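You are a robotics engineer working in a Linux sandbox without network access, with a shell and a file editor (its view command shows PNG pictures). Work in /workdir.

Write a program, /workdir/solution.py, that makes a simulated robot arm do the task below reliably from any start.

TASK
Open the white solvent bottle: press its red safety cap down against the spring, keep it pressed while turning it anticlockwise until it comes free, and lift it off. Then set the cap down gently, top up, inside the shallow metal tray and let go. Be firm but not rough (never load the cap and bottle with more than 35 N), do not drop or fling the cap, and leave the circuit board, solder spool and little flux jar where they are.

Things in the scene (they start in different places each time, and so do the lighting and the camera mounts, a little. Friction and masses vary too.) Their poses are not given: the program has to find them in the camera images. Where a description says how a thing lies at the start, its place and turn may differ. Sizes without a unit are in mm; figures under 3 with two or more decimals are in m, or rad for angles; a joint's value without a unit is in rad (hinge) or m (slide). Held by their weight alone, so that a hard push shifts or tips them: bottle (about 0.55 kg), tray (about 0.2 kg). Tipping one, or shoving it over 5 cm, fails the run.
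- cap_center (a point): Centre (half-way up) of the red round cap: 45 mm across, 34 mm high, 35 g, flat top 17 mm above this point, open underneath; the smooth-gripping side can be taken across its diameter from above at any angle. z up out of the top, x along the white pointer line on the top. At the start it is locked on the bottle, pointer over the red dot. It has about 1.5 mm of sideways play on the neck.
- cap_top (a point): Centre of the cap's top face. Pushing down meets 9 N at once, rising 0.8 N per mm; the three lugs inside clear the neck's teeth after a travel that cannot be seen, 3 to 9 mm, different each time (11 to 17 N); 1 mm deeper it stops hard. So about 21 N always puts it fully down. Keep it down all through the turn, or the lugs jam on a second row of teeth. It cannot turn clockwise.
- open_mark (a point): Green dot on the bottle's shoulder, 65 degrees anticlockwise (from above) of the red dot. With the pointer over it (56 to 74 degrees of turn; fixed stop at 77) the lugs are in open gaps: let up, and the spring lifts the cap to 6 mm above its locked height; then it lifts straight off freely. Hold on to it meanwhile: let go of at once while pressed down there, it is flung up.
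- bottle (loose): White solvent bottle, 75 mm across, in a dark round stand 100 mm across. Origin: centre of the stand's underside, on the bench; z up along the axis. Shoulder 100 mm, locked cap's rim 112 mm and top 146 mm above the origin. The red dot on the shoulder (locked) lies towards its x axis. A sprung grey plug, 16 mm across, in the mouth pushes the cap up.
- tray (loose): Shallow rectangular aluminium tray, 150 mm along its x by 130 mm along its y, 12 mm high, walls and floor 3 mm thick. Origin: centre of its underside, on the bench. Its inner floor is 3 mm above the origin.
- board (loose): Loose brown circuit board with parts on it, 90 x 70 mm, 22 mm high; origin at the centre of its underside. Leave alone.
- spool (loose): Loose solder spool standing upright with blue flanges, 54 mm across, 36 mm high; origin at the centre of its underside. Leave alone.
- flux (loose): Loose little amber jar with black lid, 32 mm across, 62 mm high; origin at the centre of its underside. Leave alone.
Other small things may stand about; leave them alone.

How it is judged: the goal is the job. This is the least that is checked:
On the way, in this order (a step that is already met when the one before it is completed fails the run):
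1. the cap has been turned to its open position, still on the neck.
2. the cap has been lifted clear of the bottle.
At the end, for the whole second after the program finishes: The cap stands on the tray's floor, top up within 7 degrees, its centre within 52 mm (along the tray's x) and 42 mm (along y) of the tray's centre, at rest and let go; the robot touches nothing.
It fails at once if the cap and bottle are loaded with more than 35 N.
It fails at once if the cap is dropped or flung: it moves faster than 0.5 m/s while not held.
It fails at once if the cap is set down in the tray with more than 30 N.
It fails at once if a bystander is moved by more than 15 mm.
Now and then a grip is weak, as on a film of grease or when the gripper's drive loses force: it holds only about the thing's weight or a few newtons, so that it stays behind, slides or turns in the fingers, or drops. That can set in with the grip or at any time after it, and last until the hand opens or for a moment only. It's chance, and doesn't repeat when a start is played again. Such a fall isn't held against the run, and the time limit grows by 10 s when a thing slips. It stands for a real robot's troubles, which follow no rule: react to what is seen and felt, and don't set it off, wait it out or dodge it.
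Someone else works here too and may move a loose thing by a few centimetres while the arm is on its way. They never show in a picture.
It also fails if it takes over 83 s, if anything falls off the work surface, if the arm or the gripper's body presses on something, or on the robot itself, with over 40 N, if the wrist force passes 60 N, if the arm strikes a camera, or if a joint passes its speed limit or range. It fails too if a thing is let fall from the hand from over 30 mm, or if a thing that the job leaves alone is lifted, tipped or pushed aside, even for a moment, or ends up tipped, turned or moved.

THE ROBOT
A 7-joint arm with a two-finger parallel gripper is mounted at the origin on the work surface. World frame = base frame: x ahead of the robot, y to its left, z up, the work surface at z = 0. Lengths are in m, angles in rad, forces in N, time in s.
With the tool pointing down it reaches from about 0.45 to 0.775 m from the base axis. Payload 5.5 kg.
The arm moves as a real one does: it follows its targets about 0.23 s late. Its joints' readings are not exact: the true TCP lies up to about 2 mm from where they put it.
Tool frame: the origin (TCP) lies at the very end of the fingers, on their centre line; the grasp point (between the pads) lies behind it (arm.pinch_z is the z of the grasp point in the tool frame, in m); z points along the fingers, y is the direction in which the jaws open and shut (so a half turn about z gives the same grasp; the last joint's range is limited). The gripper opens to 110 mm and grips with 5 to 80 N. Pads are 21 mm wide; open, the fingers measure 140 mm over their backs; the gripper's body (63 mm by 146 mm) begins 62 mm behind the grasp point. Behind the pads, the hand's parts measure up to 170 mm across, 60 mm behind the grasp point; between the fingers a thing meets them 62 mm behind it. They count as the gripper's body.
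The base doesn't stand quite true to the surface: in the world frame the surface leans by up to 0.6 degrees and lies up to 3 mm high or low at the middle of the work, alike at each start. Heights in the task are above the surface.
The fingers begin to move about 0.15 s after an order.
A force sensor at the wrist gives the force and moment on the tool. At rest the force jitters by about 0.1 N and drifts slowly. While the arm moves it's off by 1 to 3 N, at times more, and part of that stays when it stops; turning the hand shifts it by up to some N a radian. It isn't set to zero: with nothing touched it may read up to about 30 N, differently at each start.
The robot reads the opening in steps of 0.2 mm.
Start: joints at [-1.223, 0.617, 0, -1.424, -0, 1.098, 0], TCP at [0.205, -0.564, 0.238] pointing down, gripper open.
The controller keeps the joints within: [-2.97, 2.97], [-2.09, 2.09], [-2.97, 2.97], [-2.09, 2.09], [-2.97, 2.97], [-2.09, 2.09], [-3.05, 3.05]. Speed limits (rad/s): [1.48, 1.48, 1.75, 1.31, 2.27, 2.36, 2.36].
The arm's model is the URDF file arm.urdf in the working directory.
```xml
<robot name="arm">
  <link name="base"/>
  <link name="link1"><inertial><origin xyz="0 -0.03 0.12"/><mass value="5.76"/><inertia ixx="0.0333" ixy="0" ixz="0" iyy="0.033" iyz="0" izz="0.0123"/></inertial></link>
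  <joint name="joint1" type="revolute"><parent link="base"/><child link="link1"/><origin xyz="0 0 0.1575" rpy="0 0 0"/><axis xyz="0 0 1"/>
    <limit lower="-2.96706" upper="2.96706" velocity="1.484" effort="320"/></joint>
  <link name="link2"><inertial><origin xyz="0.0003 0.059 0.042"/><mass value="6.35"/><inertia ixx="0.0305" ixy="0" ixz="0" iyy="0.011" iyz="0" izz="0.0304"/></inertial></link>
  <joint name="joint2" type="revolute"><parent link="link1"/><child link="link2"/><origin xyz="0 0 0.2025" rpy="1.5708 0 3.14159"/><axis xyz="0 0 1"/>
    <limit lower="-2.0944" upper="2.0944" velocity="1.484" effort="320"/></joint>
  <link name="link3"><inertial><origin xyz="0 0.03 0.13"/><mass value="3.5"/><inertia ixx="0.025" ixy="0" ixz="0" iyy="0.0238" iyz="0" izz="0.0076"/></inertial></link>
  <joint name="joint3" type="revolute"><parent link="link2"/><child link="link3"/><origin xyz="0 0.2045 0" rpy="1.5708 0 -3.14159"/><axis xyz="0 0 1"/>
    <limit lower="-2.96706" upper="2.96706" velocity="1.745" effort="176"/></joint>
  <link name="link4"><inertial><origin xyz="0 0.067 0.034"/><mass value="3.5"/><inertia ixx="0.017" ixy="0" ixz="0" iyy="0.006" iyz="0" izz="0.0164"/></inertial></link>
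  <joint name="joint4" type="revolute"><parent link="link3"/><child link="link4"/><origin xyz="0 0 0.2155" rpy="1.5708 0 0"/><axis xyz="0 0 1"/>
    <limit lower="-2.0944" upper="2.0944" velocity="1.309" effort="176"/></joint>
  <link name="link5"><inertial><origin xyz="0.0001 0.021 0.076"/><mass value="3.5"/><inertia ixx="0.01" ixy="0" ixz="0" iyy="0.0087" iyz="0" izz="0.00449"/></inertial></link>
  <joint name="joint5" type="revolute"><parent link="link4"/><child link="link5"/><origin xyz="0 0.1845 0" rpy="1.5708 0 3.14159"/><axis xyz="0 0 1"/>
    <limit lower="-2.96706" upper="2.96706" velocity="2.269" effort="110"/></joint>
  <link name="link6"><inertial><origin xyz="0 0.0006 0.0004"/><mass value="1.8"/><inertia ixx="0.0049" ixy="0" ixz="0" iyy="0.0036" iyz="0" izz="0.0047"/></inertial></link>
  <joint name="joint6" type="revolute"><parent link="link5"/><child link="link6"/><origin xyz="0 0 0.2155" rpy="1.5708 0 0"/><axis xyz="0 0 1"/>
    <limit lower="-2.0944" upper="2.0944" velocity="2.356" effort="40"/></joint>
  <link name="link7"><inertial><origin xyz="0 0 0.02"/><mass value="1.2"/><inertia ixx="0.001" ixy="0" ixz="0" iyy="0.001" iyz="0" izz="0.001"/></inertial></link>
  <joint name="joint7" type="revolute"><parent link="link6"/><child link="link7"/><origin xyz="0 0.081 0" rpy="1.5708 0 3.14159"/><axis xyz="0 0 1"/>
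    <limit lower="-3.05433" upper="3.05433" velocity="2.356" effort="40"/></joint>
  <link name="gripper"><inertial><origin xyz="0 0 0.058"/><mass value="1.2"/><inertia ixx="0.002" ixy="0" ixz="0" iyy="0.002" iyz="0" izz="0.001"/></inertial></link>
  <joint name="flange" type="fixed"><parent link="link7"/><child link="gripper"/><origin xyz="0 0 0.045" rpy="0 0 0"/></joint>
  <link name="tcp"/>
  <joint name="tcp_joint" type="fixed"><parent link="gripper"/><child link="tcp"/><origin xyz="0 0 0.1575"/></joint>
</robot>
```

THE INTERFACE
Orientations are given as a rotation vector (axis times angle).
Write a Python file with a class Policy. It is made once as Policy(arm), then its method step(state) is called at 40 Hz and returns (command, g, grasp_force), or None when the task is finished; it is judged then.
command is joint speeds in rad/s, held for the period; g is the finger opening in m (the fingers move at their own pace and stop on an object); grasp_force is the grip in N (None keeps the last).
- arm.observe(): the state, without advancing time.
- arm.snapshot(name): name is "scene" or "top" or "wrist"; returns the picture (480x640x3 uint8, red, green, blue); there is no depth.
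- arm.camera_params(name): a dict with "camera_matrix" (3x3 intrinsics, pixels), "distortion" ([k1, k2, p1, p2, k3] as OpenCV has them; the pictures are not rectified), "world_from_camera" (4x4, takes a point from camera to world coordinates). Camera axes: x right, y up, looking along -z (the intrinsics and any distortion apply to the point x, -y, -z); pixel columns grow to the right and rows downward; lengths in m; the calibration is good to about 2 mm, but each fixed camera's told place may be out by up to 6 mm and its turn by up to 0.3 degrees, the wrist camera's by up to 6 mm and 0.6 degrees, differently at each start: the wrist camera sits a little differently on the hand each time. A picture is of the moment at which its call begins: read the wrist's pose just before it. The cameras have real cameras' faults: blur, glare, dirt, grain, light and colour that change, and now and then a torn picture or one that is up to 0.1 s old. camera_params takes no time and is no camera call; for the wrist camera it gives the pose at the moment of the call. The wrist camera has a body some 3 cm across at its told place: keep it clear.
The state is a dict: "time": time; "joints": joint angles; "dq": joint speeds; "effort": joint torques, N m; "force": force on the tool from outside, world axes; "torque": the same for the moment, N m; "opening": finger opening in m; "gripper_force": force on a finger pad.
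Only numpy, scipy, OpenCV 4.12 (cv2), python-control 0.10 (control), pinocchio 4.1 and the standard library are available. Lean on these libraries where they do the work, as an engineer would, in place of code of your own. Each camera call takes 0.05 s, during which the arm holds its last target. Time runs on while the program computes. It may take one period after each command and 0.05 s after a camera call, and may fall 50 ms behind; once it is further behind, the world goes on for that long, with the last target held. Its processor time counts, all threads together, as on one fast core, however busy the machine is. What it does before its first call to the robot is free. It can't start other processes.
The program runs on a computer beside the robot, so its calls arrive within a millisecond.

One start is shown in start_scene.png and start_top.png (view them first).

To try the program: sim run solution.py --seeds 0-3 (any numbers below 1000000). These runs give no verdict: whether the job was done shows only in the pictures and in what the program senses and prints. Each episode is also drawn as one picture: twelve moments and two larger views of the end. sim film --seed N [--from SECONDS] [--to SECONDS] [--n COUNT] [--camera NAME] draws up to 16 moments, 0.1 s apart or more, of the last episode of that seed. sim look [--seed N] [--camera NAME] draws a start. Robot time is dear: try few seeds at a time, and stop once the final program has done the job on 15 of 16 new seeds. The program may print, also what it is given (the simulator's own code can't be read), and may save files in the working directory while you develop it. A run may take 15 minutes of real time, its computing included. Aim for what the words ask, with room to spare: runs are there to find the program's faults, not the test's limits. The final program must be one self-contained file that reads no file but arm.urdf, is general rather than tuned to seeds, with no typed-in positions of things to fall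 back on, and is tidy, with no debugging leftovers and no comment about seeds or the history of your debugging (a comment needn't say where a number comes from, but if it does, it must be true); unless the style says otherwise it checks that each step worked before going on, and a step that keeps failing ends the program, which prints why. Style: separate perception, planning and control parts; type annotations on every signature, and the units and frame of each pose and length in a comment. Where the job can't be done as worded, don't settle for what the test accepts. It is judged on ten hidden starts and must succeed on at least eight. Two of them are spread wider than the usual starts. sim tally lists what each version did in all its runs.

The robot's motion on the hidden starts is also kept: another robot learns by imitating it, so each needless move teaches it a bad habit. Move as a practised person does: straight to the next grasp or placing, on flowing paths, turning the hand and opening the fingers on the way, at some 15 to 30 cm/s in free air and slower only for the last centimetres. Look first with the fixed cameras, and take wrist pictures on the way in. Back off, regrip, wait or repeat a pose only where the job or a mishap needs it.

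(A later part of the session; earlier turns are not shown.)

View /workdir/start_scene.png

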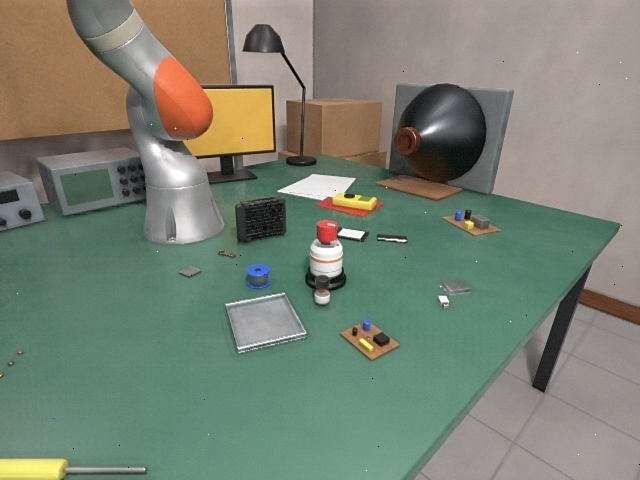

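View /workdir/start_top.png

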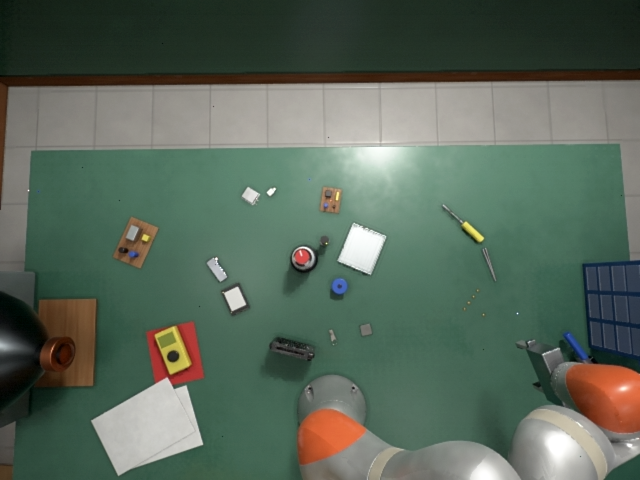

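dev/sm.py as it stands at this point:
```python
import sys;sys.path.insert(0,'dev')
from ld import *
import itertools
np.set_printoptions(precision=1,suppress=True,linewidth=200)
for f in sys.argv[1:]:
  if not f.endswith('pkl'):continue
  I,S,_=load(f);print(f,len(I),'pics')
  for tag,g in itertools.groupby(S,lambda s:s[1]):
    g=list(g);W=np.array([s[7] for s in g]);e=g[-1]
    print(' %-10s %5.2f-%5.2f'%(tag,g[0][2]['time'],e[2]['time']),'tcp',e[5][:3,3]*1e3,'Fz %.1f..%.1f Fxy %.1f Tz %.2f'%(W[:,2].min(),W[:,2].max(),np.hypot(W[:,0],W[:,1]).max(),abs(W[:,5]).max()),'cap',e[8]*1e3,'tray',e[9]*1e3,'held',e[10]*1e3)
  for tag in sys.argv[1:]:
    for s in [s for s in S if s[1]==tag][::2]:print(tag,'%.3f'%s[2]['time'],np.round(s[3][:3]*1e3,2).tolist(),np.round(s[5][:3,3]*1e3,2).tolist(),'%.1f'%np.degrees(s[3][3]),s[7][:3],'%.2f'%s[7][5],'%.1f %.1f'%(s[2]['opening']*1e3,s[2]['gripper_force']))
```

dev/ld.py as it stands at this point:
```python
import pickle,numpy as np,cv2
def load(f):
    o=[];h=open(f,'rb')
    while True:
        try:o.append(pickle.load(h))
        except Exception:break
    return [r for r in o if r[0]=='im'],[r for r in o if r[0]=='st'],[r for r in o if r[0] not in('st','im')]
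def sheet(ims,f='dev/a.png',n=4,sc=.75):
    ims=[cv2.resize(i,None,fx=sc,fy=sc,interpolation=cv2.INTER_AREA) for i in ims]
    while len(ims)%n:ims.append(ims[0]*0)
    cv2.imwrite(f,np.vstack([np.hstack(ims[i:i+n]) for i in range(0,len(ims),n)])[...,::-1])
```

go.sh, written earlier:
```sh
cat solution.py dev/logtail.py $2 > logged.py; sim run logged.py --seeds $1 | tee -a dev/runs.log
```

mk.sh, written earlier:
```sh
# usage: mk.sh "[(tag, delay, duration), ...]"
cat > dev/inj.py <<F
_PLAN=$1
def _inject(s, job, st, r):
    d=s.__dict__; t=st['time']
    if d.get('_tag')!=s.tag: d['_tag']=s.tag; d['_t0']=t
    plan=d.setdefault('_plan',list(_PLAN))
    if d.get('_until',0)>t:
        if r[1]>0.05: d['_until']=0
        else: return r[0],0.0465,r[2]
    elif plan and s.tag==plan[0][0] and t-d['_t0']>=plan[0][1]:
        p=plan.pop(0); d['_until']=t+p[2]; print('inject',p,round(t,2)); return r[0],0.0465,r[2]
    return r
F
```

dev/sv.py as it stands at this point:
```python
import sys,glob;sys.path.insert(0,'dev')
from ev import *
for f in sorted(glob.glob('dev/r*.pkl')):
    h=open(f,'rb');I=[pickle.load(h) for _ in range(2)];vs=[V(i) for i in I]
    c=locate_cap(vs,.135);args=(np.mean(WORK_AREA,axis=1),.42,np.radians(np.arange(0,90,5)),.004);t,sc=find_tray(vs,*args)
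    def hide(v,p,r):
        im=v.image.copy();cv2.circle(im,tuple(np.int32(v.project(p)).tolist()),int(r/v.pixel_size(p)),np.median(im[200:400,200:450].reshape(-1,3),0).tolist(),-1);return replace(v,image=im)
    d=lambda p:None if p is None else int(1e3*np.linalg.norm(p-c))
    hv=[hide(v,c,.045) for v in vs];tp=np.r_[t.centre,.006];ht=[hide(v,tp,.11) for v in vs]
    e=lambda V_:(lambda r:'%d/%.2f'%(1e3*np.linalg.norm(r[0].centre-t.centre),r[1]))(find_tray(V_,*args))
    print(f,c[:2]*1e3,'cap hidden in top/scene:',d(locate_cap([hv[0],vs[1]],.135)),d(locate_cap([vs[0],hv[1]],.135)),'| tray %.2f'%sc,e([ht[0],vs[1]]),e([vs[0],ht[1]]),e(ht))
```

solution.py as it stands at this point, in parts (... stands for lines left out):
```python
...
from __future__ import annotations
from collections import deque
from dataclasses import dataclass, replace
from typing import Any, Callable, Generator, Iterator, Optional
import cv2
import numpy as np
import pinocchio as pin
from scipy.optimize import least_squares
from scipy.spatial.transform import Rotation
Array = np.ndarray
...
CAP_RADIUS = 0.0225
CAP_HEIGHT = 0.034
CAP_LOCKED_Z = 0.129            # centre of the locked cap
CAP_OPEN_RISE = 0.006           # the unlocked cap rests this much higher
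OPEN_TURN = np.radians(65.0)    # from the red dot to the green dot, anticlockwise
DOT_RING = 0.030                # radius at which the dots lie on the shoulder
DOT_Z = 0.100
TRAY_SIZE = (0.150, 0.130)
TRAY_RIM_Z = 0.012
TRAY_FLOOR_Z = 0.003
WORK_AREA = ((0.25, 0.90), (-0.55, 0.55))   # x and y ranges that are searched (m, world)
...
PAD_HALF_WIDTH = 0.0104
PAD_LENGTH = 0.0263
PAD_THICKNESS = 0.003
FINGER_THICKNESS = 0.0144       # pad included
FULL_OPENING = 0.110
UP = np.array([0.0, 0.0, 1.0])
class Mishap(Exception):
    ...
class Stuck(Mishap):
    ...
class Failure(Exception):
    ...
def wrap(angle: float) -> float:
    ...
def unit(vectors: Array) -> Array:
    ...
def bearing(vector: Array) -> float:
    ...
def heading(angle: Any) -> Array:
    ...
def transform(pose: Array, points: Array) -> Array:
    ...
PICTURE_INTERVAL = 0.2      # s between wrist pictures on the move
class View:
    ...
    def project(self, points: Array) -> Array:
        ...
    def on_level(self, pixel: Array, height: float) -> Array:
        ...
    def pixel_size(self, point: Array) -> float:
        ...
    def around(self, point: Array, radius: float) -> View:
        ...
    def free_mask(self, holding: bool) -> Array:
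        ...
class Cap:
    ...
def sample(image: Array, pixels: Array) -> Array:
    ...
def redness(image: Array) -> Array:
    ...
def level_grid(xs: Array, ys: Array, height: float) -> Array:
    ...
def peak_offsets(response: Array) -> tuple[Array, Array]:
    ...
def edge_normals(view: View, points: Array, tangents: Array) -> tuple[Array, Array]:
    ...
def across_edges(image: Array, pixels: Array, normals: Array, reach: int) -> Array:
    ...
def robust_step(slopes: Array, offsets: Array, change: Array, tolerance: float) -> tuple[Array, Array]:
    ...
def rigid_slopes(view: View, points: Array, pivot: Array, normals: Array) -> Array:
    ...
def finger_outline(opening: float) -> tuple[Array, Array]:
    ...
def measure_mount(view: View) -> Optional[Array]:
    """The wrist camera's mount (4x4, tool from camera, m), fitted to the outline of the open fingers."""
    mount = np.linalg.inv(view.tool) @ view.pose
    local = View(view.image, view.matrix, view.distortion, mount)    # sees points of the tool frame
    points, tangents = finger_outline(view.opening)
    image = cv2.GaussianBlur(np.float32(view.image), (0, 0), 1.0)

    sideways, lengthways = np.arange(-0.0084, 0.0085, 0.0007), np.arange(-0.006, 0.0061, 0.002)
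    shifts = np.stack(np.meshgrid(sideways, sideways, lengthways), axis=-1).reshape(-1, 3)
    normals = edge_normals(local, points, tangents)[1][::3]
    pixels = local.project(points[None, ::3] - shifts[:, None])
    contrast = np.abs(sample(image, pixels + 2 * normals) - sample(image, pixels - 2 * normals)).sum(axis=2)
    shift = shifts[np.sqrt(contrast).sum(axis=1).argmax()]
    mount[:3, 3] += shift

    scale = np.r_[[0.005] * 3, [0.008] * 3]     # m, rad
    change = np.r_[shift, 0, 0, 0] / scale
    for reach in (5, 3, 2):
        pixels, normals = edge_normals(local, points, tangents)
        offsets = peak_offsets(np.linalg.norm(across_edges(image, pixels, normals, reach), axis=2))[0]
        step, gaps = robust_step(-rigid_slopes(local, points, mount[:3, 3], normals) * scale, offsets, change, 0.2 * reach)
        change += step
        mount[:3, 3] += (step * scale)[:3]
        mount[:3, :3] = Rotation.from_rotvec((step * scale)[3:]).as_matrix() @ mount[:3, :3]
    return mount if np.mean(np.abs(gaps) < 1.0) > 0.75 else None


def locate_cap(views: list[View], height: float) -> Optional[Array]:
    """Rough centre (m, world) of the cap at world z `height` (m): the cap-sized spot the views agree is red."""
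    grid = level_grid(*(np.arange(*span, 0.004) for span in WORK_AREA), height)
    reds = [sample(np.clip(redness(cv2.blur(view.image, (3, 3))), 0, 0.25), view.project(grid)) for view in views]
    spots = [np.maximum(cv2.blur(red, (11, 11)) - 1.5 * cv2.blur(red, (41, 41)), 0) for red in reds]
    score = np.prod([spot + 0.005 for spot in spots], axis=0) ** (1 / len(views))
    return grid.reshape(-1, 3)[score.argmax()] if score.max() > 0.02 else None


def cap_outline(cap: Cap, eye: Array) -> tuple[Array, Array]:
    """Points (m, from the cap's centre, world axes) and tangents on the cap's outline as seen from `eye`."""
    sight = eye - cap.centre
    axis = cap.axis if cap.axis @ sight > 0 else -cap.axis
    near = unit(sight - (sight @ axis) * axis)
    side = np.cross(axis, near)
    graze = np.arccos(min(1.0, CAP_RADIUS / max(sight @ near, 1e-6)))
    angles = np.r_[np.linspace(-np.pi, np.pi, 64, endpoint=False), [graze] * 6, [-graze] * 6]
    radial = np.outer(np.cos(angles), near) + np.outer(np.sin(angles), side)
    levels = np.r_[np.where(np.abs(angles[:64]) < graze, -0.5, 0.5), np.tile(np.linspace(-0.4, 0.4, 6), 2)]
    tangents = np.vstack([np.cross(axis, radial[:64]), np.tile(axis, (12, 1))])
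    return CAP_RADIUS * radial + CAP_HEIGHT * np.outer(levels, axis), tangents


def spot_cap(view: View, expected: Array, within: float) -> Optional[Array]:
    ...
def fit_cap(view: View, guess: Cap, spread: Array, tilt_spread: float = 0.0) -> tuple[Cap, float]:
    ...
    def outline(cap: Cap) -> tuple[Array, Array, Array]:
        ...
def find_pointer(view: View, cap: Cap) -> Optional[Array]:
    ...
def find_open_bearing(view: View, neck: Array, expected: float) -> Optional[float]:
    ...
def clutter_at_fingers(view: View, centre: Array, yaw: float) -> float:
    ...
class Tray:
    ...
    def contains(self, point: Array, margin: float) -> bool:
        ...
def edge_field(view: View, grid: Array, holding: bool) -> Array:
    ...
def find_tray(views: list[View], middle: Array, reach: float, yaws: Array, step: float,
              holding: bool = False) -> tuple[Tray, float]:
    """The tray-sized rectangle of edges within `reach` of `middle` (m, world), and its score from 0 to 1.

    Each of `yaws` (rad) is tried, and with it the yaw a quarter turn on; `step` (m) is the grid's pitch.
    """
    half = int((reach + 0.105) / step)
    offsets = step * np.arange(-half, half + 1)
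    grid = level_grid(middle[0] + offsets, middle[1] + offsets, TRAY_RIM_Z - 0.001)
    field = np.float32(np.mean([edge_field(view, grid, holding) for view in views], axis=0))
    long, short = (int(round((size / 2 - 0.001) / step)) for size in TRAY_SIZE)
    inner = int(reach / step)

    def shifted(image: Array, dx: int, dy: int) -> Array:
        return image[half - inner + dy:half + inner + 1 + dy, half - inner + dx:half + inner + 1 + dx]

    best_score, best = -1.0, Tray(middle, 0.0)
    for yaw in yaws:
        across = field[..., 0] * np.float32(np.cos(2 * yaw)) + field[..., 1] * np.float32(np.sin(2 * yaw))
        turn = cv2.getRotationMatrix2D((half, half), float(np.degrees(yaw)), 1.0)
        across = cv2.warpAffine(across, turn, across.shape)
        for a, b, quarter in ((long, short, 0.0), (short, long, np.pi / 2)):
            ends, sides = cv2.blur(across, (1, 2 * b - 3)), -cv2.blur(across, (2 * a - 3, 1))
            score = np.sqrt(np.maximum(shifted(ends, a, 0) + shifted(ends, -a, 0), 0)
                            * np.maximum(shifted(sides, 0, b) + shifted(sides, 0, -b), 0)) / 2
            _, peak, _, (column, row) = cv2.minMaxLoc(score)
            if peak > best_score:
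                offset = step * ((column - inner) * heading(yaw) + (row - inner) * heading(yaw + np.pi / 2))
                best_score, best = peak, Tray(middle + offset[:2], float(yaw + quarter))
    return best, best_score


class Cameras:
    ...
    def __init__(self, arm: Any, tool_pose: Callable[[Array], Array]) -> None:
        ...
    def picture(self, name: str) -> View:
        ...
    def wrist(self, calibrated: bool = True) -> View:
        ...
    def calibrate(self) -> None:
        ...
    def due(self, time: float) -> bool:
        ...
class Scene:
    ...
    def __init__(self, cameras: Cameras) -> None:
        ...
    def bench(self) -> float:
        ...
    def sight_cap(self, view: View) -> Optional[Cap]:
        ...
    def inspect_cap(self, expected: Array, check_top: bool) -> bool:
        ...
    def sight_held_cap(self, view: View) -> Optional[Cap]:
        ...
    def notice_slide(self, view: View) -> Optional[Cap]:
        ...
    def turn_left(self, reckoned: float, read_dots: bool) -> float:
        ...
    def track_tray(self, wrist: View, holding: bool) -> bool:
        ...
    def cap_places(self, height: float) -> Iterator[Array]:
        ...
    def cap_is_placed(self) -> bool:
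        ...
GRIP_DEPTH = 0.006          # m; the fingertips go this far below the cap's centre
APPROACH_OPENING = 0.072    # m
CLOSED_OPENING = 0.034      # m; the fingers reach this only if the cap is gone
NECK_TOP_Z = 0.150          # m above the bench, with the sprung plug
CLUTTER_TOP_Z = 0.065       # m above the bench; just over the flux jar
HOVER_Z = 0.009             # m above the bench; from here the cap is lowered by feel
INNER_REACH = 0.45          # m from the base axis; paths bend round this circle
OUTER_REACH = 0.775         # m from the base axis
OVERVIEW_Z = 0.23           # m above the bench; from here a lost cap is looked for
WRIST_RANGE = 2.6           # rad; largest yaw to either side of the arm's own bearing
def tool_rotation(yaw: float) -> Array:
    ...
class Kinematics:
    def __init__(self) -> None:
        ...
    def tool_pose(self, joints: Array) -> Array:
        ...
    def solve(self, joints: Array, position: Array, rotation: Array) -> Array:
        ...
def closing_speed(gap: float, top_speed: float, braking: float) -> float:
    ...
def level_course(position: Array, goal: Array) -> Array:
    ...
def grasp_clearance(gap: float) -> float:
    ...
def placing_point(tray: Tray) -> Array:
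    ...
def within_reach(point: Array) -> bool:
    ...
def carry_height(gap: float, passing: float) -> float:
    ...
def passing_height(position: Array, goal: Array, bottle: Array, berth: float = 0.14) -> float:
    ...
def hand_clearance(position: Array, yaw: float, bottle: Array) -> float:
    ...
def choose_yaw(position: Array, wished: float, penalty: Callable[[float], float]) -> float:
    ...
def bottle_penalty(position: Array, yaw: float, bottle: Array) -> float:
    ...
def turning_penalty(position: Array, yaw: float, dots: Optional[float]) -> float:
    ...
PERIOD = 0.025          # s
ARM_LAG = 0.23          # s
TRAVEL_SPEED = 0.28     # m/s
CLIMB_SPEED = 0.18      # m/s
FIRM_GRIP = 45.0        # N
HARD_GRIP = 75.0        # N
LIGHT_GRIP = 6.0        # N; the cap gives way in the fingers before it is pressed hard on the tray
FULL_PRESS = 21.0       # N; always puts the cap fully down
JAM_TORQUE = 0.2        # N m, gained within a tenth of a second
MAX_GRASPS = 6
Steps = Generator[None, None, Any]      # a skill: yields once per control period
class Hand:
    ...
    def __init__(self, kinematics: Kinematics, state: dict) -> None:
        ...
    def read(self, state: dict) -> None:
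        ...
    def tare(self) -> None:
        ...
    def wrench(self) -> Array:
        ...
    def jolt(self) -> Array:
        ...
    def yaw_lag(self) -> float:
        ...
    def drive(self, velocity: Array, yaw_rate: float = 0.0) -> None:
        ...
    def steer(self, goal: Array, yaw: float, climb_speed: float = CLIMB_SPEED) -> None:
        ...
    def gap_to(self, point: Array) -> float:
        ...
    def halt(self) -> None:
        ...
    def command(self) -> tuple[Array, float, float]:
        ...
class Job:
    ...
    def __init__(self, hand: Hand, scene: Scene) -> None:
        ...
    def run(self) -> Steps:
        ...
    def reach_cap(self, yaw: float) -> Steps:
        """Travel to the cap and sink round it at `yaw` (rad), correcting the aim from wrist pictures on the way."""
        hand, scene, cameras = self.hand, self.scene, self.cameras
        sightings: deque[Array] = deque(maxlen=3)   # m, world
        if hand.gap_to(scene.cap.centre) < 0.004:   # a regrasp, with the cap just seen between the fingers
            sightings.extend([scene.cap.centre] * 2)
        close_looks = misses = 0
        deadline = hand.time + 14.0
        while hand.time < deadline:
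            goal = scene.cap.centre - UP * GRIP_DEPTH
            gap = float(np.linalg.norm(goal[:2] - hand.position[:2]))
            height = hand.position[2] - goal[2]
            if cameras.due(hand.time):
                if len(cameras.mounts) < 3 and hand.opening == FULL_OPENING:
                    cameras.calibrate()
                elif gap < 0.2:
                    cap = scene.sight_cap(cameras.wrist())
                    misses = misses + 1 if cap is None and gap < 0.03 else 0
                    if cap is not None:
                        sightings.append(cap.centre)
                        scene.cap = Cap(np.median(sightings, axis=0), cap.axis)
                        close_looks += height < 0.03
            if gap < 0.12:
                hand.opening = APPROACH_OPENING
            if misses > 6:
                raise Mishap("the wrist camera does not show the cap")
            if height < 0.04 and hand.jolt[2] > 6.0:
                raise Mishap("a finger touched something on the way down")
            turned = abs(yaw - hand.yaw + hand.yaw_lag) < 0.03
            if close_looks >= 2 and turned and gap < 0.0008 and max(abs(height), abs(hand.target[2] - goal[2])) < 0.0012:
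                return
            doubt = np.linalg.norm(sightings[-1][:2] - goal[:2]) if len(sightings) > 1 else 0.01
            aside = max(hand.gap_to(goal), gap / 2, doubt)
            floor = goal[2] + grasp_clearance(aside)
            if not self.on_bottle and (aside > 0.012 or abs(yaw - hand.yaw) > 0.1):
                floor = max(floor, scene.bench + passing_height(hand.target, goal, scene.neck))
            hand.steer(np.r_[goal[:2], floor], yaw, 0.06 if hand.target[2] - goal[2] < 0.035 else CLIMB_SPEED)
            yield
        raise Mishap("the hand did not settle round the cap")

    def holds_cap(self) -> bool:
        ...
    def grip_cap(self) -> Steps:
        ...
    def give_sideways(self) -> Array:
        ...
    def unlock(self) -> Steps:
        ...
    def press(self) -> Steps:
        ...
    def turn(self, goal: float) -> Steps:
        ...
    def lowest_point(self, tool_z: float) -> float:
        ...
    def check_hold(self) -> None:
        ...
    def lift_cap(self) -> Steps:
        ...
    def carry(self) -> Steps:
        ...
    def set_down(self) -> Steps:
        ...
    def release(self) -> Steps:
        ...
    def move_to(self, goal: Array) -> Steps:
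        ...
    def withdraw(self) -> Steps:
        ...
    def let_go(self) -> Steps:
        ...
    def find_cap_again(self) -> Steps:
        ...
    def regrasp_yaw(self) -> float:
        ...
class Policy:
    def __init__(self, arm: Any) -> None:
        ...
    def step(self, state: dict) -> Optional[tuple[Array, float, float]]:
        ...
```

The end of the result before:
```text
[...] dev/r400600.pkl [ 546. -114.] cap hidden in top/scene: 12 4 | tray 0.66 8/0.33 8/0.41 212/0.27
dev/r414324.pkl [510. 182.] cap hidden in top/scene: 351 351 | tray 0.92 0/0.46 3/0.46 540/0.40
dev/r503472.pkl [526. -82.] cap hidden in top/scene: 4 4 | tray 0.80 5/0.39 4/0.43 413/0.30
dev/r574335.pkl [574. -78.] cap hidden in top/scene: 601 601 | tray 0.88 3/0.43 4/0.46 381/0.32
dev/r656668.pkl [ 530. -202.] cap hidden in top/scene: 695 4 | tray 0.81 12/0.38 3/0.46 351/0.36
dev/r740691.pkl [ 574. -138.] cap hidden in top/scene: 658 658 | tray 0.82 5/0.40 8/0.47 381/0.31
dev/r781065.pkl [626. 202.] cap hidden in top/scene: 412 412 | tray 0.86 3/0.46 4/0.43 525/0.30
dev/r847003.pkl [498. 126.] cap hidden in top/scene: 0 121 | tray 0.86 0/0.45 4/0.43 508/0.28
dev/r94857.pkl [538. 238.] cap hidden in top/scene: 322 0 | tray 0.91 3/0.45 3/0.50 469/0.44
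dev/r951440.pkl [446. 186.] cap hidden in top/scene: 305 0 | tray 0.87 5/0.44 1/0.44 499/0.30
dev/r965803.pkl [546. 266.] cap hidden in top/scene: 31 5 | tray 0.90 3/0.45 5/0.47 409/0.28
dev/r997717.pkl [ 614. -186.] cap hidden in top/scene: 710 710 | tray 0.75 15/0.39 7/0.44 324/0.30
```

```bash
cd /workdir; python3 - <<'E'
exec(open('dev/ed.py').read())
between('def locate_cap(','def cap_outline','''def locate_cap(views: list[View], height: float) -> Optional[Array]:
    """Rough centre (m, world) of the cap at world z `height` (m): a red spot of its size with no red round it.

    A spot that all the views agree on counts most, but one view is enough.
    """
    grid = level_grid(*(np.arange(*span, 0.004) for span in WORK_AREA), height)
    ring = np.uint8(np.abs(np.hypot(*np.mgrid[-14:15, -14:15]) - 13) < 1)
    spots = []
    for view in views:
        red = sample(np.clip(redness(cv2.blur(view.image, (3, 3))), 0, 0.25), view.project(grid))
        red = cv2.blur(red, (9, 9))
        spots.append(np.maximum(red - 1.5 * cv2.blur(cv2.dilate(red, ring), (3, 3)), 0))
    score = np.mean(np.sqrt(spots), axis=0) ** 2 * (np.abs(np.linalg.norm(grid[..., :2], axis=2) - 0.6) < 0.24)
    return grid.reshape(-1, 3)[score.argmax()] if score.max() > 0.04 / len(views) ** 2 else None


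''')
save()
E
sed -i "s/    d=lambda p:.*/    d=lambda p:None if p is None else (int(1e3*np.linalg.norm(p-c)) if np.linalg.norm(p-c)<.05 else p[:2]*1e3)/; s/'%d\/%.2f'%(1e3\*np.linalg.norm(r\[0\].centre-t.centre),r\[1\])/'%s\/%.2f'%(r[0].centre*1e3,r[1])/; s/'| tray/'both',d(locate_cap(hv,.135)),'| tray/" dev/sv.py; python3 dev/sv.py
```

```text
dev/r131353.pkl [ 534. -278.] cap hidden in top/scene: [282. 462.] 8 both [282. 462.] | tray 0.81 [255.5 110.6]/0.43 [613.9 261.6]/0.44 [255.5 110.6]/0.43
dev/r203262.pkl [ 410. -154.] cap hidden in top/scene: [286. 450.] 0 both [286. 450.] | tray 0.88 [442.1 184.6]/0.41 [440.7 180.8]/0.47 [723.8   3. ]/0.32
dev/r232754.pkl [626. 286.] cap hidden in top/scene: [282. 454.] 0 both [282. 454.] | tray 0.88 [496.7 -86.4]/0.43 [500.5 -87.8]/0.45 [371.9 359.9]/0.34
dev/r250207.pkl [510. 142.] cap hidden in top/scene: [286. 446.] 0 both [286. 446.] | tray 0.78 [ 592.6 -153.4]/0.41 [ 587.3 -160.6]/0.42 [255.9 125.3]/0.29
dev/r267831.pkl [ 442. -238.] cap hidden in top/scene: [286. 454.] 8 both [286. 454.] | tray 0.84 [535. 276.]/0.41 [551. 272.]/0.47 [181.3 158. ]/0.32
dev/r27616.pkl [ 558. -314.] cap hidden in top/scene: 0 5 both [266. 454.] | tray 0.86 [569.6 130.5]/0.40 [565.8 141.1]/0.47 [763.  48.]/0.28
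dev/r342239.pkl [ 666. -114.] cap hidden in top/scene: [286. 454.] 4 both [286. 454.] | tray 0.78 [669.1   3.7]/0.33 [643.2 270.9]/0.46 [669.1   3.7]/0.33
dev/r367895.pkl [542.  70.] cap hidden in top/scene: 4 4 both None | tray 0.81 [ 577.  -177.5]/0.40 [ 590.7 -182.1]/0.46 [625.9   5.7]/0.32
dev/r400600.pkl [ 542. -114.] cap hidden in top/scene: 4 5 both None | tray 0.66 [650.9  92.8]/0.33 [665.2  90.6]/0.41 [815.4 -55.6]/0.27
dev/r414324.pkl [510. 182.] cap hidden in top/scene: [282. 458.] 0 both [394. 218.] | tray 0.92 [ 500.  -287.3]/0.46 [ 500.7 -283.4]/0.46 [195.7 159. ]/0.40
dev/r503472.pkl [522. -82.] cap hidden in top/scene: [286. 454.] 5 both [286. 454.] | tray 0.80 [595.8 108.1]/0.39 [603.3 113. ]/0.43 [190.9 161.1]/0.30
dev/r574335.pkl [582. -86.] cap hidden in top/scene: [286. 454.] 11 both [286. 454.] | tray 0.88 [637.1 162. ]/0.43 [629.1 161.3]/0.46 [253.1 127.7]/0.32
dev/r656668.pkl [ 530. -206.] cap hidden in top/scene: [286. 446.] 0 both [286. 446.] | tray 0.81 [482.6 277.1]/0.38 [488.1 262.1]/0.46 [168.8 115.2]/0.36
dev/r740691.pkl [ 582. -142.] cap hidden in top/scene: 8 8 both [286. 454.] | tray 0.82 [447.3 280.6]/0.40 [438.7 292.2]/0.47 [705.1   6.5]/0.31
dev/r781065.pkl [622. 202.] cap hidden in top/scene: 0 5 both [286. 458.] | tray 0.86 [ 594.1 -176.6]/0.46 [ 601.4 -180. ]/0.43 [194.8 159.6]/0.30
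dev/r847003.pkl [502. 126.] cap hidden in top/scene: [282. 454.] 0 both [282. 454.] | tray 0.86 [ 607.4 -156.5]/0.45 [ 603.7 -155.2]/0.43 [383.1 300.3]/0.28
dev/r94857.pkl [542. 238.] cap hidden in top/scene: [290. 454.] 5 both [290. 454.] | tray 0.91 [ 494.4 -293.2]/0.45 [ 492.  -298.4]/0.50 [258.9 108.6]/0.44
dev/r951440.pkl [446. 186.] cap hidden in top/scene: [286. 450.] 0 both [514. 218.] | tray 0.87 [ 561.6 -199.6]/0.44 [ 555.3 -203.7]/0.44 [204.1 149.5]/0.30
dev/r965803.pkl [542. 270.] cap hidden in top/scene: 36 0 both None | tray 0.90 [ 459.7 -150.6]/0.45 [ 451.4 -147.3]/0.47 [190.9 161.1]/0.28
dev/r997717.pkl [ 614. -186.] cap hidden in top/scene: [286. 446.] 4 both [286. 446.] | tray 0.75 [470.7 298.3]/0.39 [468.6 280.5]/0.44 [708.4  56.6]/0.30
```

```bash
cd /workdir; python3 - <<'E'
exec(open('dev/ed.py').read())
between('    A spot that all','def cap_outline','''    One view is enough, as long as no other view shows the green bench there.
    """
    grid = level_grid(*(np.arange(*span, 0.004) for span in WORK_AREA), height)
    ring = np.uint8(np.abs(np.hypot(*np.mgrid[-14:15, -14:15]) - 13) < 1)
    spots, credit = [], np.abs(np.linalg.norm(grid[..., :2], axis=2) - 0.6) < 0.24
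    for view in views:
        tint = sample(redness(cv2.blur(view.image, (3, 3))), view.project(grid))
        red = cv2.blur(np.clip(tint, 0, 0.25), (9, 9))
        spots.append(np.maximum(red - 1.5 * cv2.blur(cv2.dilate(red, ring), (3, 3)), 0))
        credit = credit * np.clip(1 + cv2.blur(tint, (7, 7)) / 0.12, 0.05, 1.0)
    score = credit * np.mean(np.sqrt(spots), axis=0) ** 2
    return grid.reshape(-1, 3)[score.argmax()] if score.max() > 0.04 / len(views) ** 2 else None


''')
rep('''    long, short = (int''','''    field[np.linalg.norm(grid[..., :2], axis=2) < 0.3] = 0      # the robot's foot and what stands round it
    long, short = (int''')
rep('''            turned = abs(yaw - hand.yaw + hand.yaw_lag) < 0.03
            if close_looks >= 2 and turned and gap < 0.0008 and max(abs(height), abs(hand.target[2] - goal[2])) < 0.0012:
''','''            arrived = gap < 0.0008 and max(abs(height), abs(hand.target[2] - goal[2])) < 0.0012
            if arrived and close_looks >= 2 and abs(yaw - hand.yaw + hand.yaw_lag) < 0.03:
''')
rep('''        step, gaps = robust_step(-rigid_slopes(local, points, mount[:3, 3], normals) * scale, offsets, change, 0.2 * reach)
''','''        slopes = -rigid_slopes(local, points, mount[:3, 3], normals) * scale
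        step, gaps = robust_step(slopes, offsets, change, 0.2 * reach)
''')
save()
E
sed -i 's/np.median(im\[200:400,200:450\].reshape(-1,3),0).tolist()/(120,120,120) if r<.1 else &/' dev/sv.py; python3 dev/sv.py
bash dev/mk.sh "[('turn',0.5,0.15),('carry',1.15,0.3)]"; bash dev/go.sh 5 dev/inj.py
bash dev/mk.sh "[('turn',1.3,9),('set_down',0.8,9)]"; cat >> dev/inj.py <<'E'
_si=Scene.__init__
def _init(s,c):
    _si(s,c); s.neck=s.neck+[0.03,-0.035,0]; s.cap=Cap(s.neck,UP)
Scene.__init__=_init
E
bash dev/go.sh 13 dev/inj.py
```

```text
dev/r131353.pkl [ 534. -278.] cap hidden in top/scene: 5 8 both None | tray 0.81 [616.9 249.3]/0.41 [613.9 261.6]/0.44 [ 606.  -391.7]/0.25
dev/r203262.pkl [ 410. -154.] cap hidden in top/scene: [286. 450.] 0 both [286. 450.] | tray 0.88 [442.1 184.6]/0.41 [440.7 180.8]/0.47 [723.8   3. ]/0.32
dev/r232754.pkl [626. 286.] cap hidden in top/scene: [282. 450.] 0 both [282. 450.] | tray 0.88 [496.7 -86.4]/0.43 [500.5 -87.8]/0.45 [371.9 359.9]/0.34
dev/r250207.pkl [510. 142.] cap hidden in top/scene: [282. 450.] 0 both [282. 450.] | tray 0.78 [ 592.6 -153.4]/0.41 [ 587.3 -160.6]/0.42 [715.3  19. ]/0.27
dev/r267831.pkl [ 442. -238.] cap hidden in top/scene: [286. 454.] 8 both [286. 454.] | tray 0.84 [535. 276.]/0.41 [551. 272.]/0.47 [661.1  20.6]/0.31
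dev/r27616.pkl [ 558. -314.] cap hidden in top/scene: 0 5 both [262. 450.] | tray 0.86 [569.6 130.5]/0.40 [565.8 141.1]/0.47 [763.  48.]/0.28
dev/r342239.pkl [ 666. -114.] cap hidden in top/scene: [282. 454.] 4 both [282. 454.] | tray 0.78 [669.1   3.7]/0.33 [643.2 270.9]/0.46 [669.1   3.7]/0.33
dev/r367895.pkl [542.  70.] cap hidden in top/scene: 4 4 both None | tray 0.81 [ 577.  -177.5]/0.40 [ 590.7 -182.1]/0.46 [625.9   5.7]/0.32
dev/r400600.pkl [ 542. -114.] cap hidden in top/scene: 4 5 both None | tray 0.66 [650.9  92.8]/0.33 [665.2  90.6]/0.41 [815.4 -55.6]/0.27
dev/r414324.pkl [510. 182.] cap hidden in top/scene: None 0 both None | tray 0.92 [ 500.  -287.3]/0.46 [ 500.7 -283.4]/0.46 [511.4 355.9]/0.31
dev/r503472.pkl [522. -82.] cap hidden in top/scene: [286. 454.] 5 both [286. 454.] | tray 0.80 [595.8 108.1]/0.39 [603.3 113. ]/0.43 [511.3 -46.4]/0.29
dev/r574335.pkl [582. -86.] cap hidden in top/scene: [286. 454.] 11 both [286. 454.] | tray 0.88 [637.1 162. ]/0.43 [629.1 161.3]/0.46 [388.3 372. ]/0.30
dev/r656668.pkl [ 530. -206.] cap hidden in top/scene: [282. 446.] 0 both [282. 446.] | tray 0.81 [482.6 277.1]/0.38 [488.1 262.1]/0.46 [650.3 -15.1]/0.30
dev/r740691.pkl [ 582. -142.] cap hidden in top/scene: 8 8 both [286. 454.] | tray 0.82 [447.3 280.6]/0.40 [438.7 292.2]/0.47 [705.1   6.5]/0.31
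dev/r781065.pkl [622. 202.] cap hidden in top/scene: 0 5 both None | tray 0.86 [ 594.1 -176.6]/0.46 [ 601.4 -180. ]/0.43 [694.9  32.3]/0.29
dev/r847003.pkl [502. 126.] cap hidden in top/scene: None 0 both None | tray 0.86 [ 607.4 -156.5]/0.45 [ 603.7 -155.2]/0.43 [383.1 300.3]/0.28
dev/r94857.pkl [542. 238.] cap hidden in top/scene: [286. 454.] 5 both [286. 454.] | tray 0.91 [ 494.4 -293.2]/0.45 [ 492.  -298.4]/0.50 [684.7  45.9]/0.27
dev/r951440.pkl [446. 186.] cap hidden in top/scene: None 0 both None | tray 0.87 [ 561.6 -199.6]/0.44 [ 555.3 -203.7]/0.44 [736.1   6. ]/0.26
dev/r965803.pkl [542. 270.] cap hidden in top/scene: 33 0 both None | tray 0.90 [ 459.7 -150.6]/0.45 [ 451.4 -147.3]/0.47 [561.4 280.4]/0.26
dev/r997717.pkl [ 614. -186.] cap hidden in top/scene: [286. 446.] 4 both [286. 446.] | tray 0.75 [470.7 298.3]/0.39 [468.6 280.5]/0.44 [708.4  56.6]/0.30
seed 5: ran (19.9 s, 0.2 s of it while the program computed)
  peaks (forces smoothed over 0.04 s; joint_speed as a share of its limit): {'wrist_N': 20.55, 'joint_speed': 0.38}
  printed:
    dev/r442491.pkl
    4.0 s: the cap slid in the fingers while being pressed
    inject ('turn', 0.5, 0.15) 8.78
    8.9 s: the cap slid in the fingers in the turn
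    inject ('carry', 1.15, 0.3) 14.9
    15.5 s: the cap slipped out of the fingers
    18.4 s: giving up: the cap has fallen over and does not lie top up
seed 5 drawn, picture: /workdir/pics/film_24_5.png
1 run
seed 13: ran (16.27 s, 0.07 s of it while the program computed)
  peaks (forces smoothed over 0.04 s; joint_speed as a share of its limit): {'wrist_N': 22.41, 'joint_speed': 0.38}; upsets: ['tray was moved 32 mm at 2.8 s']
  printed:
    dev/r268822.pkl
    inject ('turn', 1.3, 9) 9.12
    9.3 s: the cap slid in the fingers in the turn
    14.9 s: the cap stands in the tray
seed 13 drawn, picture: /workdir/pics/film_25_13.png
1 run
```

```bash
cd /workdir; python3 dev/sm.py dev/r442491.pkl dev/r268822.pkl;  python3 dev/sm.py dev/r442491.pkl press grip_cap | awk '$2>3 && $2<4.2'; python3 -c "
import sys;sys.path.insert(0,'dev')
from ld import *
I,S,_=load('dev/r442491.pkl');J=[i for i in I if i[3]['time']>14.9]
I,S,_=load('dev/r268822.pkl');K=[i for i in I if i[3]['time']>9.2]
sheet([i[5] for i in J[:8]+J[-1:]+K[:2]+K[-1:]],n=4,sc=.75)"
```

View /workdir/dev/a.png

```text
dev/r442491.pkl 44 pics
 reach_cap   0.00- 3.00 tcp [ 555.  -309.2  124.7] Fz -3.6..-0.1 Fxy 15.0 Tz 0.37 cap [ 555.1 -309.3  128.9] tray [564.1 137.5] held [0. 0. 0.]
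 grip_cap    3.08- 3.48 tcp [ 555.1 -309.3  123. ] Fz -0.2..1.4 Fxy 0.7 Tz 0.01 cap [ 555.1 -309.3  128.9] tray [564.1 137.5] held [0. 0. 0.]
 press       3.50- 3.98 tcp [ 555.1 -309.3  120.6] Fz -0.4..1.5 Fxy 0.4 Tz 0.01 cap [ 555.1 -309.3  128.9] tray [564.1 137.5] held [-0. -0. -6.]
 release     4.00- 4.20 tcp [ 555.  -309.3  120.2] Fz -0.1..0.2 Fxy 0.4 Tz 0.00 cap [ 555.1 -309.3  128.9] tray [564.1 137.5] held [-0. -0. -6.]
 reach_cap   4.22- 4.60 tcp [ 555.  -309.2  122.2] Fz -0.3..0.4 Fxy 0.6 Tz 0.01 cap [ 554.9 -309.2  129. ] tray [564.1 137.5] held [-0. -0. -6.]
 grip_cap    4.62- 5.00 tcp [ 554.9 -309.2  122.9] Fz -0.6..0.2 Fxy 0.5 Tz 0.01 cap [ 554.9 -309.2  129. ] tray [564.1 137.5] held [-0. -0. -6.]
 press       5.03- 8.25 tcp [ 554.9 -309.2  113.3] Fz -1.0..20.5 Fxy 3.5 Tz 0.01 cap [ 554.9 -309.2  129. ] tray [564.1 137.5] held [ 0.  -0.  -6.1]
 turn        8.28- 8.93 tcp [ 555.  -309.2  113.4] Fz 16.0..21.1 Fxy 3.7 Tz 0.17 cap [ 554.9 -309.2  129. ] tray [564.1 137.5] held [ 0.  -0.  -6.1]
 release     8.95- 9.15 tcp [ 554.5 -308.9  112.9] Fz -1.2..0.4 Fxy 1.2 Tz 0.18 cap [ 554.9 -309.2  129. ] tray [564.1 137.5] held [ 0.  -0.  -6.1]
 reach_cap   9.18- 9.62 tcp [ 554.6 -309.   113.7] Fz -0.2..0.2 Fxy 0.4 Tz 0.18 cap [ 554.8 -309.1  120.8] tray [564.1 137.5] held [ 0.  -0.  -6.1]
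 grip_cap    9.65-10.03 tcp [ 554.8 -309.1  114.7] Fz -0.8..0.4 Fxy 0.4 Tz 0.01 cap [ 554.8 -309.   120.7] tray [564.1 137.5] held [ 0.  -0.  -6.1]
 press      10.05-11.12 tcp [ 554.8 -309.1  113. ] Fz -1.3..20.3 Fxy 4.9 Tz 0.01 cap [ 554.8 -309.   120.7] tray [564.1 137.5] held [ 0.1  0.  -5.9]
 turn       11.15-12.55 tcp [ 554.9 -309.2  113. ] Fz 15.7..20.9 Fxy 4.5 Tz 0.45 cap [ 554.8 -309.   120.7] tray [564.1 137.5] held [ 0.1  0.  -5.9]
 lift_cap   12.57-13.72 tcp [ 554.5 -308.9  144.4] Fz -2.2..17.7 Fxy 2.4 Tz 0.46 cap [ 554.8 -309.   120.7] tray [564.1 137.5] held [ 0.1  0.  -5.9]
 carry      13.75-15.40 tcp [563.3  33.8 127.1] Fz -1.7..1.1 Fxy 3.8 Tz 0.44 cap [ 554.8 -309.   120.7] tray [564.1 137.5] held [ 0.1  0.  -5.9]
 release    15.47-15.70 tcp [563.6  92.3 117.2] Fz -4.2..-0.2 Fxy 2.7 Tz 0.44 cap [ 554.8 -309.   120.7] tray [564.1 137.5] held [ 0.1  0.  -5.9]
 move_to    15.72-18.38 tcp [569.9 -65.4 109.6] Fz -2.6..2.3 Fxy 2.4 Tz 0.45 cap [ 554.8 -309.   120.7] tray [564.1 137.5] held [ 0.1  0.  -5.9]
dev/r268822.pkl 34 pics
 reach_cap   0.00- 3.85 tcp [518.4 -80.1 124.3] Fz 5.3..8.4 Fxy 26.2 Tz 0.47 cap [518.3 -80.1 129.1] tray [601.3 109.5] held [0. 0. 0.]
 grip_cap    3.88- 4.25 tcp [518.3 -80.1 123.1] Fz -0.2..0.9 Fxy 0.7 Tz 0.02 cap [518.2 -80.1 129.2] tray [601.3 109.5] held [0. 0. 0.]
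 press       4.28- 7.78 tcp [518.3 -80.  112.9] Fz 1.2..22.8 Fxy 3.1 Tz 0.01 cap [518.2 -80.1 129.2] tray [601.3 109.5] held [ 0.1 -0.  -6.1]
 turn        7.80- 9.28 tcp [518.5 -80.1 112.9] Fz 16.4..23.9 Fxy 3.5 Tz 0.24 cap [518.2 -80.1 129.2] tray [601.3 109.5] held [ 0.1 -0.  -6.1]
 let_go      9.30- 9.30 tcp [518.4 -80.1 112.9] Fz 4.8..4.8 Fxy 1.1 Tz 0.26 cap [518.2 -80.1 129.2] tray [601.3 109.5] held [ 0.1 -0.  -6.1]
 release     9.32- 9.53 tcp [517.9 -80.  112.6] Fz -0.8..0.5 Fxy 0.9 Tz 0.26 cap [518.2 -80.1 129.2] tray [601.3 109.5] held [ 0.1 -0.  -6.1]
 reach_cap   9.55-10.55 tcp [514.6 -81.5 131.1] Fz -0.8..1.2 Fxy 1.2 Tz 0.25 cap [514.2 -81.6 135.8] tray [601.3 109.5] held [ 0.1 -0.  -6.1]
 grip_cap   10.57-10.95 tcp [514.3 -81.6 130. ] Fz -0.5..0.3 Fxy 0.5 Tz 0.01 cap [514.2 -81.6 135.8] tray [601.3 109.5] held [ 0.1 -0.  -6.1]
 lift_cap   10.97-11.32 tcp [514.2 -81.6 142.3] Fz -2.2..0.3 Fxy 0.7 Tz 0.01 cap [514.2 -81.6 135.8] tray [601.3 109.5] held [ 0.   0.  -5.8]
 carry      11.35-13.00 tcp [579.5  81.3  36.8] Fz -2.2..2.3 Fxy 2.9 Tz 0.01 cap [514.2 -81.6 135.8] tray [579.5  81.7] held [ 0.   0.  -5.8]
 set_down   13.03-13.72 tcp [579.5  81.7  18.4] Fz -1.1..1.5 Fxy 0.8 Tz 0.01 cap [514.2 -81.6 135.8] tray [579.5  81.7] held [ 0.   0.  -5.8]
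 release    13.75-13.95 tcp [579.5  81.7  17.9] Fz -0.4..3.0 Fxy 1.2 Tz 0.01 cap [514.2 -81.6 135.8] tray [579.5  81.7] held [ 0.   0.  -5.8]
 move_to    13.97-14.85 tcp [579.6  81.7  74.1] Fz -2.2..0.4 Fxy 1.1 Tz 0.01 cap [514.2 -81.6 135.8] tray [579.5  81.7] held [ 0.   0.  -5.8]
 grip_cap    3.08- 3.48 tcp [ 555.1 -309.3  123. ] Fz -0.2..1.4 Fxy 0.7 Tz 0.01 cap [ 555.1 -309.3  128.9] tray [564.1 137.5] held [0. 0. 0.]
 press       3.50- 3.98 tcp [ 555.1 -309.3  120.6] Fz -0.4..1.5 Fxy 0.4 Tz 0.01 cap [ 555.1 -309.3  128.9] tray [564.1 137.5] held [-0. -0. -6.]
 release     4.00- 4.20 tcp [ 555.  -309.3  120.2] Fz -0.1..0.2 Fxy 0.4 Tz 0.00 cap [ 555.1 -309.3  128.9] tray [564.1 137.5] held [-0. -0. -6.]
press 3.500 [555.05, -309.29, 122.69] [555.06, -309.29, 122.98] -61.9 [-0.4  0.2  1.5] 0.00 44.1 45.0
press 3.600 [555.05, -309.29, 121.79] [555.07, -309.3, 122.94] -61.9 [-0.2  0.   0. ] 0.00 44.8 1.9
press 3.650 [555.05, -309.29, 121.34] [555.06, -309.3, 122.87] -61.9 [-0.1  0.2 -0. ] -0.00 44.8 1.1
press 3.700 [555.05, -309.29, 120.89] [555.07, -309.31, 122.67] -61.9 [0.1 0.2 0.1] -0.00 44.8 1.1
press 3.750 [555.05, -309.29, 120.44] [555.06, -309.31, 122.36] -61.9 [0.1 0.  0.2] -0.00 44.8 1.1
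press 3.800 [555.05, -309.29, 119.99] [555.06, -309.3, 122.01] -61.9 [ 0.1 -0.1  0.1] 0.00 44.8 1.1
press 3.850 [555.05, -309.29, 119.69] [555.07, -309.3, 121.63] -61.9 [-0.1 -0.4 -0.2] -0.00 44.8 1.1
press 3.900 [555.05, -309.29, 119.54] [555.07, -309.29, 121.22] -61.9 [-0.1  0.1 -0.4] 0.00 44.8 1.1
press 3.950 [555.05, -309.29, 119.4] [555.06, -309.29, 120.81] -61.9 [-0.3  0.   0.1] -0.00 44.8 1.1
grip_cap 3.075 [555.05, -309.29, 122.91] [555.04, -309.22, 123.87] -61.9 [-0.4  0.4 -0. ] -0.00 72.0 0.0
grip_cap 3.125 [555.05, -309.29, 122.91] [555.04, -309.25, 123.54] -61.9 [-0.2 -0.   0.2] -0.00 72.0 0.0
grip_cap 3.175 [555.05, -309.29, 122.91] [555.04, -309.25, 123.33] -61.9 [ 0.1 -0.2  0.2] -0.00 72.0 0.0
grip_cap 3.225 [555.05, -309.29, 122.91] [555.05, -309.27, 123.2] -61.9 [-0.   0.   0.3] 0.00 72.0 0.0
grip_cap 3.275 [555.05, -309.29, 122.91] [555.04, -309.27, 123.09] -61.9 [-0.1  0.1  0.1] -0.00 62.9 0.0
grip_cap 3.325 [555.05, -309.29, 122.91] [555.05, -309.28, 123.04] -61.9 [0.1 0.  0.2] -0.00 46.7 0.0
grip_cap 3.375 [555.05, -309.29, 122.91] [555.04, -309.3, 123.01] -61.9 [-0.4  0.2  0.9] 0.01 44.1 45.0
grip_cap 3.425 [555.05, -309.29, 122.91] [555.05, -309.29, 123.0] -61.9 [-0.5  0.3  1.1] 0.01 44.1 45.0
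grip_cap 3.475 [555.05, -309.29, 122.91] [555.05, -309.29, 122.99] -61.9 [-0.6  0.2  1.4] 0.01 44.1 45.0
```

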